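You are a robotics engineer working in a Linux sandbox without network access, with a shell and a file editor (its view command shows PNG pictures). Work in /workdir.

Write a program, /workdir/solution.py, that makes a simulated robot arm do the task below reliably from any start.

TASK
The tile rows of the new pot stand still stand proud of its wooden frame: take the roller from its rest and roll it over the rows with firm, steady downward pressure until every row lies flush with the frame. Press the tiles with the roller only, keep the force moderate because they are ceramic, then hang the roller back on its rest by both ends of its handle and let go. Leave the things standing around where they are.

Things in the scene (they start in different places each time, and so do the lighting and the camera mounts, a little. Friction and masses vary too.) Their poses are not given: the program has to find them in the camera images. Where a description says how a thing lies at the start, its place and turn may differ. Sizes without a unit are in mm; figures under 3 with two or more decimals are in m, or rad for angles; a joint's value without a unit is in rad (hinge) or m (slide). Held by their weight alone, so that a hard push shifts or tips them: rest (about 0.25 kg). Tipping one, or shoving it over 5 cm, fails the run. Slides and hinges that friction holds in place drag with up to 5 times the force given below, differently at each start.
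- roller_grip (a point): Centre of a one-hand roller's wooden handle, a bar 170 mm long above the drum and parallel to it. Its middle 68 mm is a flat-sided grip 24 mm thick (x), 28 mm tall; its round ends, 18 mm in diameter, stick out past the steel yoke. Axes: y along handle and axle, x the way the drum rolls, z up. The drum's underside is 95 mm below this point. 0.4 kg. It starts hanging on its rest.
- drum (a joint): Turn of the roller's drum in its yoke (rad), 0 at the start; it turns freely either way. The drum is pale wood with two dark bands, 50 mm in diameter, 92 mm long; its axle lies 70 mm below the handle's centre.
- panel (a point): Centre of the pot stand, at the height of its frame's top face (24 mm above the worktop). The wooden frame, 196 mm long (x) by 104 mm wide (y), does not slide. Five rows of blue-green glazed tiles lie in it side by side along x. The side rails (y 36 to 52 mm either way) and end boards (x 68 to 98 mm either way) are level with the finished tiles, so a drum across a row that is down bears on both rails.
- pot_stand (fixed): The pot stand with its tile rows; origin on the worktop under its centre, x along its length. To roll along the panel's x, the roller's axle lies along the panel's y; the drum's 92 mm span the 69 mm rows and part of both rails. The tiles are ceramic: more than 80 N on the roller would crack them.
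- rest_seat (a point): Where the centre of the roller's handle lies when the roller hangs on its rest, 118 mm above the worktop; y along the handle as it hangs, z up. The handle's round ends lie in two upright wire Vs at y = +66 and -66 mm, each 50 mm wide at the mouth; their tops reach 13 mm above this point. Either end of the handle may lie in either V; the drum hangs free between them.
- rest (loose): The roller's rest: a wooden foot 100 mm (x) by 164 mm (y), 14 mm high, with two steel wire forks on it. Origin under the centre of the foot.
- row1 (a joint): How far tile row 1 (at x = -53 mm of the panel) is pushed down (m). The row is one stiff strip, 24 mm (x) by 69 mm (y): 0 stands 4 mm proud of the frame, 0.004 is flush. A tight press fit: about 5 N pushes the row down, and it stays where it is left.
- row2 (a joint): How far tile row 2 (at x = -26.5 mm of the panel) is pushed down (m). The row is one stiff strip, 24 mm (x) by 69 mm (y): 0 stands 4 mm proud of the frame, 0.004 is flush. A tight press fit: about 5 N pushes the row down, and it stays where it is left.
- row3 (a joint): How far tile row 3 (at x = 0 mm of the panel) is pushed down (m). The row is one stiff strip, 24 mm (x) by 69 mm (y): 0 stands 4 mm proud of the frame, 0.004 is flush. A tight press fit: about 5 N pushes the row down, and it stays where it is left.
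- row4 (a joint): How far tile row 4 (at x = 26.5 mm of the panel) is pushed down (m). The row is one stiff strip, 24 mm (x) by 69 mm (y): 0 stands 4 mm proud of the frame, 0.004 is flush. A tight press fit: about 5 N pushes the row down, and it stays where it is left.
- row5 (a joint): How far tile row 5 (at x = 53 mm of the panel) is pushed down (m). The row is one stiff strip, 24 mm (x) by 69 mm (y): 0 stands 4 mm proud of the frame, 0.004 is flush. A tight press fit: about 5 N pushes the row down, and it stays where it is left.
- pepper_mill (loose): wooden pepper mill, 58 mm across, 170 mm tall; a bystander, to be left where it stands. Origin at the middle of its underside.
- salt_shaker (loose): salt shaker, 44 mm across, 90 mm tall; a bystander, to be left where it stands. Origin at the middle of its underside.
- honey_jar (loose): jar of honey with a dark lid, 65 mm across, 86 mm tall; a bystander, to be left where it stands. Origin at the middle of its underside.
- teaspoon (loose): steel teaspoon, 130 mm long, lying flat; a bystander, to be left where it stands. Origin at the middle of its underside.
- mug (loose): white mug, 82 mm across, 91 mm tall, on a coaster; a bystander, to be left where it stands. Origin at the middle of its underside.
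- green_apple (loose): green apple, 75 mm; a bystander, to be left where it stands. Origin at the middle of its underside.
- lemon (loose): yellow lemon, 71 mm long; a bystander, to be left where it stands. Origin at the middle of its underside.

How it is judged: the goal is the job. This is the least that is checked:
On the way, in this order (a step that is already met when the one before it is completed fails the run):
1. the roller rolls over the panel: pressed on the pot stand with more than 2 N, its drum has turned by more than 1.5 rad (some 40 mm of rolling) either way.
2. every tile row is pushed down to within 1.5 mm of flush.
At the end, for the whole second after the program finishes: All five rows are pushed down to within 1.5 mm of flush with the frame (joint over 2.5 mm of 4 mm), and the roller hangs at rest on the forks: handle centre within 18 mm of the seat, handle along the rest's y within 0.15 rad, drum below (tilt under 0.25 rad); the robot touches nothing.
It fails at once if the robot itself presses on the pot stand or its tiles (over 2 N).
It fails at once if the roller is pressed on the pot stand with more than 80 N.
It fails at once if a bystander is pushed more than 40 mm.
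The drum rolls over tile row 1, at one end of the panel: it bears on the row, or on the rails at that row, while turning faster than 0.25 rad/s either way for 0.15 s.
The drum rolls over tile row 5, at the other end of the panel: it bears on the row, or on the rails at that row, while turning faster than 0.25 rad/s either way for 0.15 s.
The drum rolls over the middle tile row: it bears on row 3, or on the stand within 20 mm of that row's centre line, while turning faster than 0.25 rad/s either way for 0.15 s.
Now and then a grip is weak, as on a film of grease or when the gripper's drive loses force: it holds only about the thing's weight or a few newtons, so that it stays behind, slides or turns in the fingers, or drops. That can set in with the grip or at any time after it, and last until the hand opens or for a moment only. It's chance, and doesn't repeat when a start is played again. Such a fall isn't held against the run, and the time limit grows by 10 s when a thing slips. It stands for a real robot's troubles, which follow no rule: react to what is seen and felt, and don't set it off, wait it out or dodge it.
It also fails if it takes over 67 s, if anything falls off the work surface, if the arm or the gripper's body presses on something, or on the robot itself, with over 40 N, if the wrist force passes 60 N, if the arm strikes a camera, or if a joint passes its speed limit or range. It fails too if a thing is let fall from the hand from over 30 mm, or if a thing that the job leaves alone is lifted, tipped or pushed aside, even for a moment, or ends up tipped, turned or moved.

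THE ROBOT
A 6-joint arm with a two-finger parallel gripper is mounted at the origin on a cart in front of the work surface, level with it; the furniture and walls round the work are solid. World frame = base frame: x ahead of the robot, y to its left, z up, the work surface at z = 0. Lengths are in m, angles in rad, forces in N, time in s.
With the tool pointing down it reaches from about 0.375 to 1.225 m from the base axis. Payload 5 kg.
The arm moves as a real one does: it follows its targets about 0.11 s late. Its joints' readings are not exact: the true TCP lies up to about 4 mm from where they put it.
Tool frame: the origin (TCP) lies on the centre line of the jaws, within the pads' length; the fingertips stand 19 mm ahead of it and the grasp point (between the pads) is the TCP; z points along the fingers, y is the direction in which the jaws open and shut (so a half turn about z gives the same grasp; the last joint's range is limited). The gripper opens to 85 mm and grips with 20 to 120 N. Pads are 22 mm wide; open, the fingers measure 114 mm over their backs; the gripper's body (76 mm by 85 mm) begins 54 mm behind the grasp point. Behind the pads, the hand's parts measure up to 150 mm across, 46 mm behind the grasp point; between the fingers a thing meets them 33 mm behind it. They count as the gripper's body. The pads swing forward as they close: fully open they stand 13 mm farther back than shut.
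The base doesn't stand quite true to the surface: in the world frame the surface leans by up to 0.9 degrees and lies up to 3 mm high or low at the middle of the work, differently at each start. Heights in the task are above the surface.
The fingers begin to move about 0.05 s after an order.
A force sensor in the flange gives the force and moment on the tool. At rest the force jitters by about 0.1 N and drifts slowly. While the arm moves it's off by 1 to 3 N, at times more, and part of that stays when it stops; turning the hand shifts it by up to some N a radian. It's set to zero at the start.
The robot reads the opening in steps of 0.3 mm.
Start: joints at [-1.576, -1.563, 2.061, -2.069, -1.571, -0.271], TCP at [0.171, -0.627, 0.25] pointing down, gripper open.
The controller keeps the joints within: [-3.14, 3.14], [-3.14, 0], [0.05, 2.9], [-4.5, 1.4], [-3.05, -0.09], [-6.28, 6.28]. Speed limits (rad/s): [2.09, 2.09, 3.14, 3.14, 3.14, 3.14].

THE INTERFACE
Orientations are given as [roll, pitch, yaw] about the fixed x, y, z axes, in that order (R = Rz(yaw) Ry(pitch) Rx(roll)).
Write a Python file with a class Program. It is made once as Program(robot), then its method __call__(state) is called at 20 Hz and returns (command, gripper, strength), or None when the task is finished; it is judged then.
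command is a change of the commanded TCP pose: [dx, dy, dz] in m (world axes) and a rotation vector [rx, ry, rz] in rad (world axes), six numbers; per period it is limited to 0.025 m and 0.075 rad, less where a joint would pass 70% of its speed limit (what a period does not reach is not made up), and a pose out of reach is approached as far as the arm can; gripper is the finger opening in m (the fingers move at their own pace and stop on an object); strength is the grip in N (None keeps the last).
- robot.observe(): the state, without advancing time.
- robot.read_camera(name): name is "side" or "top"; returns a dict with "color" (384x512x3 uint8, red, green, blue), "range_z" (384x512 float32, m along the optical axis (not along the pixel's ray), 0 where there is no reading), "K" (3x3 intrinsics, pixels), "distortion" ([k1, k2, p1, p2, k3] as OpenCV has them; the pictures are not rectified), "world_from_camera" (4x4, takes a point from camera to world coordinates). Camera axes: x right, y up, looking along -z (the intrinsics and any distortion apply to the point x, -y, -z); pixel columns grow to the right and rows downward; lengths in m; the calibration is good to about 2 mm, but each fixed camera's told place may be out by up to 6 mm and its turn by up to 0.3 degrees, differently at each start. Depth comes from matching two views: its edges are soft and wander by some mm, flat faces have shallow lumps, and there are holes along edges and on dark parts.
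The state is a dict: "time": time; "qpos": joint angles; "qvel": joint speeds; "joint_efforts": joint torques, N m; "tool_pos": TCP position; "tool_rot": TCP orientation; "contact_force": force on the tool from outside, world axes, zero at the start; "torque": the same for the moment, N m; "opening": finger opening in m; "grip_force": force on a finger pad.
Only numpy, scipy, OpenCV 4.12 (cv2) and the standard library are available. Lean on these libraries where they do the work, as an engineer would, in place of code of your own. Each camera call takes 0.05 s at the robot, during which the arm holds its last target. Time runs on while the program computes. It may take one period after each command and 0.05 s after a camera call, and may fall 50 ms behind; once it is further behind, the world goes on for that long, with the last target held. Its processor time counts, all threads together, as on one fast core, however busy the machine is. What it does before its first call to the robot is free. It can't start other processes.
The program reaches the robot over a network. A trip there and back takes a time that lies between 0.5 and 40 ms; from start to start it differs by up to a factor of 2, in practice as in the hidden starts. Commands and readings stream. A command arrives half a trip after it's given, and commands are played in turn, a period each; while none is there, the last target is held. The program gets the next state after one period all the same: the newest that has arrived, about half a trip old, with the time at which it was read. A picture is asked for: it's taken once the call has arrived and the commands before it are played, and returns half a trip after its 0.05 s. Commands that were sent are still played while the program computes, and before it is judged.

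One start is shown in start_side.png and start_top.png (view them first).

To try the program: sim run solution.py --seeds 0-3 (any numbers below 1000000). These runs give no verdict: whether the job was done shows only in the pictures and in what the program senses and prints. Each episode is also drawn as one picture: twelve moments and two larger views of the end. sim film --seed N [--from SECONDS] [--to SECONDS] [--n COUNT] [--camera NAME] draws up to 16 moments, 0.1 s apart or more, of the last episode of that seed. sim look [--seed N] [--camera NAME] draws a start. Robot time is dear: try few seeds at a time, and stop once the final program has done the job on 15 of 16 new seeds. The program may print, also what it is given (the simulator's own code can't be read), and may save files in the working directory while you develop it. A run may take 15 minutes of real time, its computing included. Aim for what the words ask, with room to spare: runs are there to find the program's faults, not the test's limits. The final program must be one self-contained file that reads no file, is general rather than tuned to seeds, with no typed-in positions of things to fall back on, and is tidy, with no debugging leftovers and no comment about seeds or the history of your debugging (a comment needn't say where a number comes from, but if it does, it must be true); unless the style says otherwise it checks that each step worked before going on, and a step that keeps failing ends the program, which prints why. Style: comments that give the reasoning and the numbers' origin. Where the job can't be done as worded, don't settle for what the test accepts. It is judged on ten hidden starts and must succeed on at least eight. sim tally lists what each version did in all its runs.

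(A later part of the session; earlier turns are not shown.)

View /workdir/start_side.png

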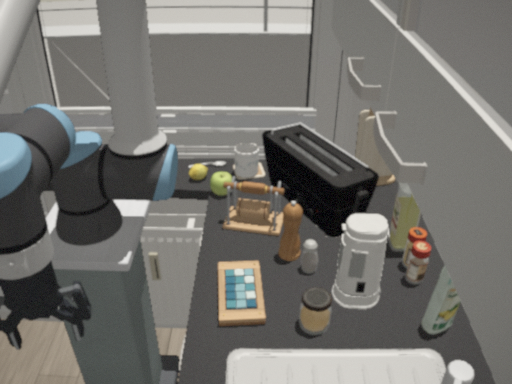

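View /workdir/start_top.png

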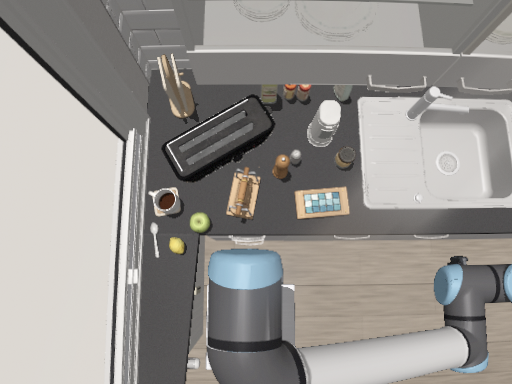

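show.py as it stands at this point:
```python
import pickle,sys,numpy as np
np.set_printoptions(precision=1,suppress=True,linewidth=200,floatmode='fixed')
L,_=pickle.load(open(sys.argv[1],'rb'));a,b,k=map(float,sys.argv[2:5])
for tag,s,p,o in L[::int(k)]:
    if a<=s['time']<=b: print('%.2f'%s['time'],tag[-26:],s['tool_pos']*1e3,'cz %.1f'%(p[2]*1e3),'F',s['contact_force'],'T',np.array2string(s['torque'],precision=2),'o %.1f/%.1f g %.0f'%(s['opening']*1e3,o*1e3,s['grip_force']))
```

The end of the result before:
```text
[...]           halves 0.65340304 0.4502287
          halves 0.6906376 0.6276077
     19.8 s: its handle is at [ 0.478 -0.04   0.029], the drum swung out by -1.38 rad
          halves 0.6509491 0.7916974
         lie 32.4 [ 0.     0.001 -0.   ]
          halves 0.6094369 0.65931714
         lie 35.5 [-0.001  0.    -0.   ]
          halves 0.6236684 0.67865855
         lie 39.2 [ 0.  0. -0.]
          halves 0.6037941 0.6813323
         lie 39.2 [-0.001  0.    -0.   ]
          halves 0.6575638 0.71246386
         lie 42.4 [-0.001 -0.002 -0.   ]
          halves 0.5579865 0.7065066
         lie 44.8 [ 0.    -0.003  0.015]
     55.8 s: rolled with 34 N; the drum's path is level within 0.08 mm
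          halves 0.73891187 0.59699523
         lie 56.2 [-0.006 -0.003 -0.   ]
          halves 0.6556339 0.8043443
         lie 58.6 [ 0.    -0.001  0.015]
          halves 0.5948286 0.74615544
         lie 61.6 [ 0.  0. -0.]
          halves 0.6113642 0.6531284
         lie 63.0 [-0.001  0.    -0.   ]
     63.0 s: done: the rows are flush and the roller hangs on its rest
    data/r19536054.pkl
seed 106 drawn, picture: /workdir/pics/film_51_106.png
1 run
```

```bash
cd /workdir; python3 show.py data/r19536054.pkl 8.2 11 2 | cut -c1-140;  python3 show.py data/r19536054.pkl 13.3 15 1 | cut -c1-140; sim film --seed 106 --from 13.6 --to 15.1 --n 16
```

```text
8.20 _and_check/check_hold/wait [ 440.1 -185.2  117.5] cz 118.8 F [-3.7 -2.9 -3.8] T [-0.03  0.04  0.07] o 22.8/0.0 g 98
8.54 oll_flush/carry/bring/move [ 440.0 -185.1  118.5] cz 122.3 F [-3.5 -2.3 -4.4] T [-0.03  0.03  0.07] o 22.8/0.0 g 98
8.64 oll_flush/carry/bring/move [ 439.9 -185.0  119.6] cz 130.8 F [-3.4 -2.9 -5.4] T [-0.03  0.05  0.07] o 22.8/0.0 g 98
8.74 oll_flush/carry/bring/move [ 439.9 -185.0  124.9] cz 139.3 F [-3.5 -2.9 -4.5] T [-0.03  0.05  0.08] o 22.8/0.0 g 98
8.84 oll_flush/carry/bring/move [ 440.0 -185.1  133.1] cz 142.8 F [-4.0 -3.3 -3.5] T [-0.02  0.07  0.08] o 22.8/0.0 g 98
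8.94 oll_flush/carry/bring/move [ 440.2 -185.2  139.8] cz 142.8 F [-3.7 -2.8 -3.8] T [-0.06  0.05  0.07] o 22.8/0.0 g 98
9.04 oll_flush/carry/bring/move [ 440.4 -184.1  142.2] cz 142.8 F [-4.5 -4.1 -3.6] T [-0.19  0.09  0.08] o 22.8/0.0 g 98
9.14 oll_flush/carry/bring/move [ 441.6 -178.5  142.5] cz 142.8 F [-3.3 -4.9 -2.9] T [-0.20  0.10  0.09] o 22.8/0.0 g 98
9.24 oll_flush/carry/bring/move [ 443.8 -168.2  142.5] cz 142.8 F [-3.4 -3.5 -3.3] T [-0.14  0.08  0.08] o 22.8/0.0 g 98
9.34 oll_flush/carry/bring/move [ 446.7 -155.1  142.5] cz 142.8 F [-4.3 -2.3 -4.4] T [-0.02  0.06  0.08] o 22.8/0.0 g 98
9.44 oll_flush/carry/bring/move [ 449.5 -142.2  142.5] cz 142.8 F [-3.6 -2.3 -3.8] T [0.07 0.04 0.08] o 22.8/0.0 g 98
9.54 oll_flush/carry/bring/move [ 451.5 -132.4  142.5] cz 142.8 F [-3.8 -2.3 -2.8] T [0.15 0.02 0.08] o 22.8/0.0 g 98
9.64 oll_flush/carry/bring/move [ 452.6 -127.6  142.5] cz 142.9 F [-3.3 -3.2 -3.6] T [0.03 0.06 0.09] o 22.8/0.0 g 98
9.74 oll_flush/carry/bring/move [ 453.4 -124.7  142.6] cz 143.2 F [-3.6 -3.1 -4.2] T [-0.13  0.09  0.08] o 22.8/0.0 g 98
9.84 oll_flush/carry/bring/move [ 455.0 -119.3  142.8] cz 143.6 F [-3.3 -4.5 -4.5] T [-0.15  0.10  0.08] o 22.8/0.0 g 98
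9.94 oll_flush/carry/bring/move [ 457.5 -110.7  143.1] cz 144.0 F [-3.2 -5.5 -3.6] T [-0.13  0.09  0.08] o 22.8/0.0 g 98
10.04 oll_flush/carry/bring/move [460.7 -99.8 143.5] cz 144.5 F [-2.8 -5.1 -4.1] T [-0.10  0.08  0.08] o 22.8/0.0 g 98
10.14 oll_flush/carry/bring/move [464.3 -87.5 143.9] cz 144.9 F [-3.3 -4.1 -3.2] T [-0.05  0.07  0.08] o 22.8/0.0 g 98
10.24 oll_flush/carry/bring/move [467.9 -75.4 144.4] cz 145.3 F [-4.3 -4.2 -3.0] T [-0.02  0.06  0.08] o 22.8/0.0 g 98
10.34 oll_flush/carry/bring/move [471.0 -64.6 144.8] cz 145.5 F [-4.9 -4.9 -3.6] T [0.02 0.04 0.09] o 22.8/0.0 g 98
10.44 oll_flush/carry/bring/move [473.4 -56.3 145.0] cz 145.5 F [-3.6 -5.9 -2.6] T [0.04 0.04 0.08] o 22.8/0.0 g 98
10.54 roll_flush/check_hold/wait [474.8 -51.5 145.2] cz 145.5 F [-4.4 -5.1 -3.8] T [0.05 0.03 0.07] o 22.8/0.0 g 98
10.64 _flush/set_down/bring/move [475.2 -49.9 145.3] cz 145.5 F [-4.3 -5.5 -3.7] T [-0.04  0.05  0.07] o 22.8/0.0 g 98
10.96 _flush/set_down/bring/move [475.3 -49.6 145.2] cz 145.5 F [-4.6 -5.9 -3.9] T [-0.08  0.10  0.07] o 22.8/0.0 g 98
13.31 _flush/set_down/touch_down [477.5 -48.9 117.6] cz 116.5 F [-3.5 -5.4 -2.8] T [-0.03 -0.06  0.07] o 22.8/0.0 g 98
13.36 _flush/set_down/touch_down [477.5 -48.9 117.2] cz 116.1 F [-3.9 -4.8 -3.1] T [-0.02 -0.07  0.06] o 22.8/0.0 g 98
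13.41 _flush/set_down/touch_down [477.5 -48.9 116.8] cz 115.7 F [-3.9 -4.7 -2.6] T [-0.03 -0.06  0.06] o 22.8/0.0 g 98
13.46 _flush/set_down/touch_down [477.5 -48.9 116.4] cz 115.3 F [-4.2 -5.0 -2.8] T [-0.02 -0.06  0.06] o 22.8/0.0 g 98
13.51 _flush/set_down/touch_down [477.5 -48.9 116.0] cz 114.9 F [-3.7 -5.2 -2.9] T [-0.02 -0.05  0.06] o 22.8/0.0 g 98
13.56 _flush/set_down/touch_down [477.5 -48.9 115.6] cz 114.5 F [-4.1 -5.2 -2.6] T [-0.03 -0.06  0.06] o 22.8/0.0 g 98
13.61 _flush/set_down/touch_down [477.5 -48.9 115.2] cz 114.1 F [-4.4 -5.0 -3.3] T [-0.03 -0.05  0.06] o 22.8/0.0 g 98
13.66 _flush/set_down/touch_down [477.5 -48.9 114.8] cz 113.7 F [-4.4 -5.2 -2.9] T [-0.04 -0.05  0.06] o 22.8/0.0 g 98
13.71 _flush/set_down/touch_down [477.5 -49.0 114.4] cz 114.4 F [-4.6 -6.1 -0.6] T [-0.31 -0.01  0.06] o 22.8/0.0 g 98
13.76 roll_flush/regrip/wait [477.6 -49.1 114.1] cz 114.4 F [-4.6 -7.2  0.9] T [-0.67  0.15  0.05] o 22.8/32.0 g 99
13.81 roll_flush/regrip/wait [477.7 -49.1 114.1] cz 114.4 F [-5.0 -6.7  0.8] T [-0.59  0.16  0.06] o 22.8/32.0 g 99
13.86 roll_flush/regrip/wait [477.7 -49.1 114.2] cz 114.4 F [-4.0 -5.2  1.1] T [-0.05  0.02  0.06] o 26.4/32.0 g 0
13.91 ll_flush/regrip/bring/move [477.7 -49.1 114.3] cz 114.0 F [-4.4 -5.0  1.2] T [-0.06  0.01  0.06] o 31.6/32.0 g 0
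13.96 ll_flush/regrip/bring/move [477.7 -49.1 114.4] cz 112.7 F [-4.4 -4.9  1.2] T [-0.05  0.00  0.06] o 32.1/32.0 g 0
14.01 ll_flush/regrip/bring/move [477.7 -49.1 114.3] cz 111.0 F [-4.2 -5.0  0.9] T [-0.03 -0.02  0.05] o 32.1/32.0 g 0
14.06 ll_flush/regrip/bring/move [477.7 -49.2 113.9] cz 109.3 F [-3.4 -4.7  0.9] T [ 0.05 -0.07  0.05] o 32.1/32.0 g 0
14.11 ll_flush/regrip/bring/move [477.4 -49.3 112.9] cz 108.0 F [-3.4 -5.1  1.8] T [ 0.04 -0.06  0.05] o 32.1/32.0 g 0
14.16 ll_flush/regrip/bring/move [477.0 -49.4 111.5] cz 107.5 F [-3.4 -5.5  1.0] T [ 0.02 -0.03  0.04] o 32.1/32.0 g 0
14.21 roll_flush/regrip/wait [476.4 -49.5 110.0] cz 107.5 F [-4.4 -6.0 -0.1] T [-0.01  0.05  0.05] o 32.1/32.0 g 0
14.26 roll_flush/regrip/wait [476.0 -49.6 108.8] cz 107.5 F [-4.1 -8.5 -1.4] T [-0.75 -0.09  0.09] o 32.1/32.0 g 4
14.31 oll_flush/regrip/grip/wait [475.9 -49.8 108.2] cz 107.5 F [-2.2 -6.8  4.5] T [-0.68 -0.37  0.06] o 32.1/0.0 g 6
14.36 oll_flush/regrip/grip/wait [475.9 -50.0 108.0] cz 107.5 F [-2.7 -6.5  4.8] T [-0.71 -0.32  0.04] o 32.1/0.0 g 6
14.41 oll_flush/regrip/grip/wait [476.2 -50.2 108.2] cz 107.5 F [ -5.9 -13.3  25.4] T [-3.52  0.22 -0.10] o 29.6/0.0 g 77
14.46 oll_flush/regrip/grip/wait [476.8 -50.9 108.9] cz 107.5 F [ -8.7 -12.6  21.8] T [-3.15  1.19 -0.16] o 28.3/0.0 g 97
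14.51 oll_flush/regrip/grip/wait [476.8 -51.0 108.9] cz 107.5 F [ -9.1 -12.7  21.3] T [-3.09  1.19 -0.16] o 28.3/0.0 g 97
14.56 oll_flush/regrip/grip/wait [476.8 -51.0 108.9] cz 107.5 F [ -9.0 -12.5  20.5] T [-3.08  1.18 -0.16] o 28.3/0.0 g 97
14.61 oll_flush/regrip/grip/wait [476.8 -51.0 108.9] cz 107.5 F [ -8.9 -12.3  21.3] T [-3.09  1.18 -0.15] o 28.3/0.0 g 97
14.66 withdraw/wait [476.8 -51.0 108.9] cz 107.5 F [ -9.1 -12.4  20.7] T [-3.09  1.19 -0.15] o 28.3/44.0 g 97
14.71 withdraw/wait [476.8 -51.0 108.9] cz 107.5 F [ -8.7 -12.5  21.2] T [-3.09  1.19 -0.16] o 28.3/44.0 g 97
14.76 withdraw/wait [476.5 -50.6 108.6] cz 107.5 F [-4.2 -4.3 -0.5] T [0.01 0.15 0.06] o 31.8/44.0 g 0
14.81 withdraw/wait [475.8 -49.9 107.9] cz 107.5 F [-4.0 -5.1 -0.0] T [-0.04  0.15  0.07] o 38.9/44.0 g 0
14.86 withdraw/wait [475.6 -49.8 107.6] cz 107.5 F [-4.1 -5.8  0.5] T [-0.09  0.10  0.07] o 43.8/44.0 g 0
14.91 withdraw/wait [475.6 -49.8 107.6] cz 107.5 F [-3.9 -5.6  0.3] T [-0.09  0.08  0.08] o 44.1/44.0 g 0
14.96 withdraw/wait [475.6 -49.8 107.6] cz 107.5 F [-3.7 -5.9  0.4] T [-0.09  0.09  0.07] o 44.1/44.0 g 0
picture: /workdir/pics/part_4_106.png
```

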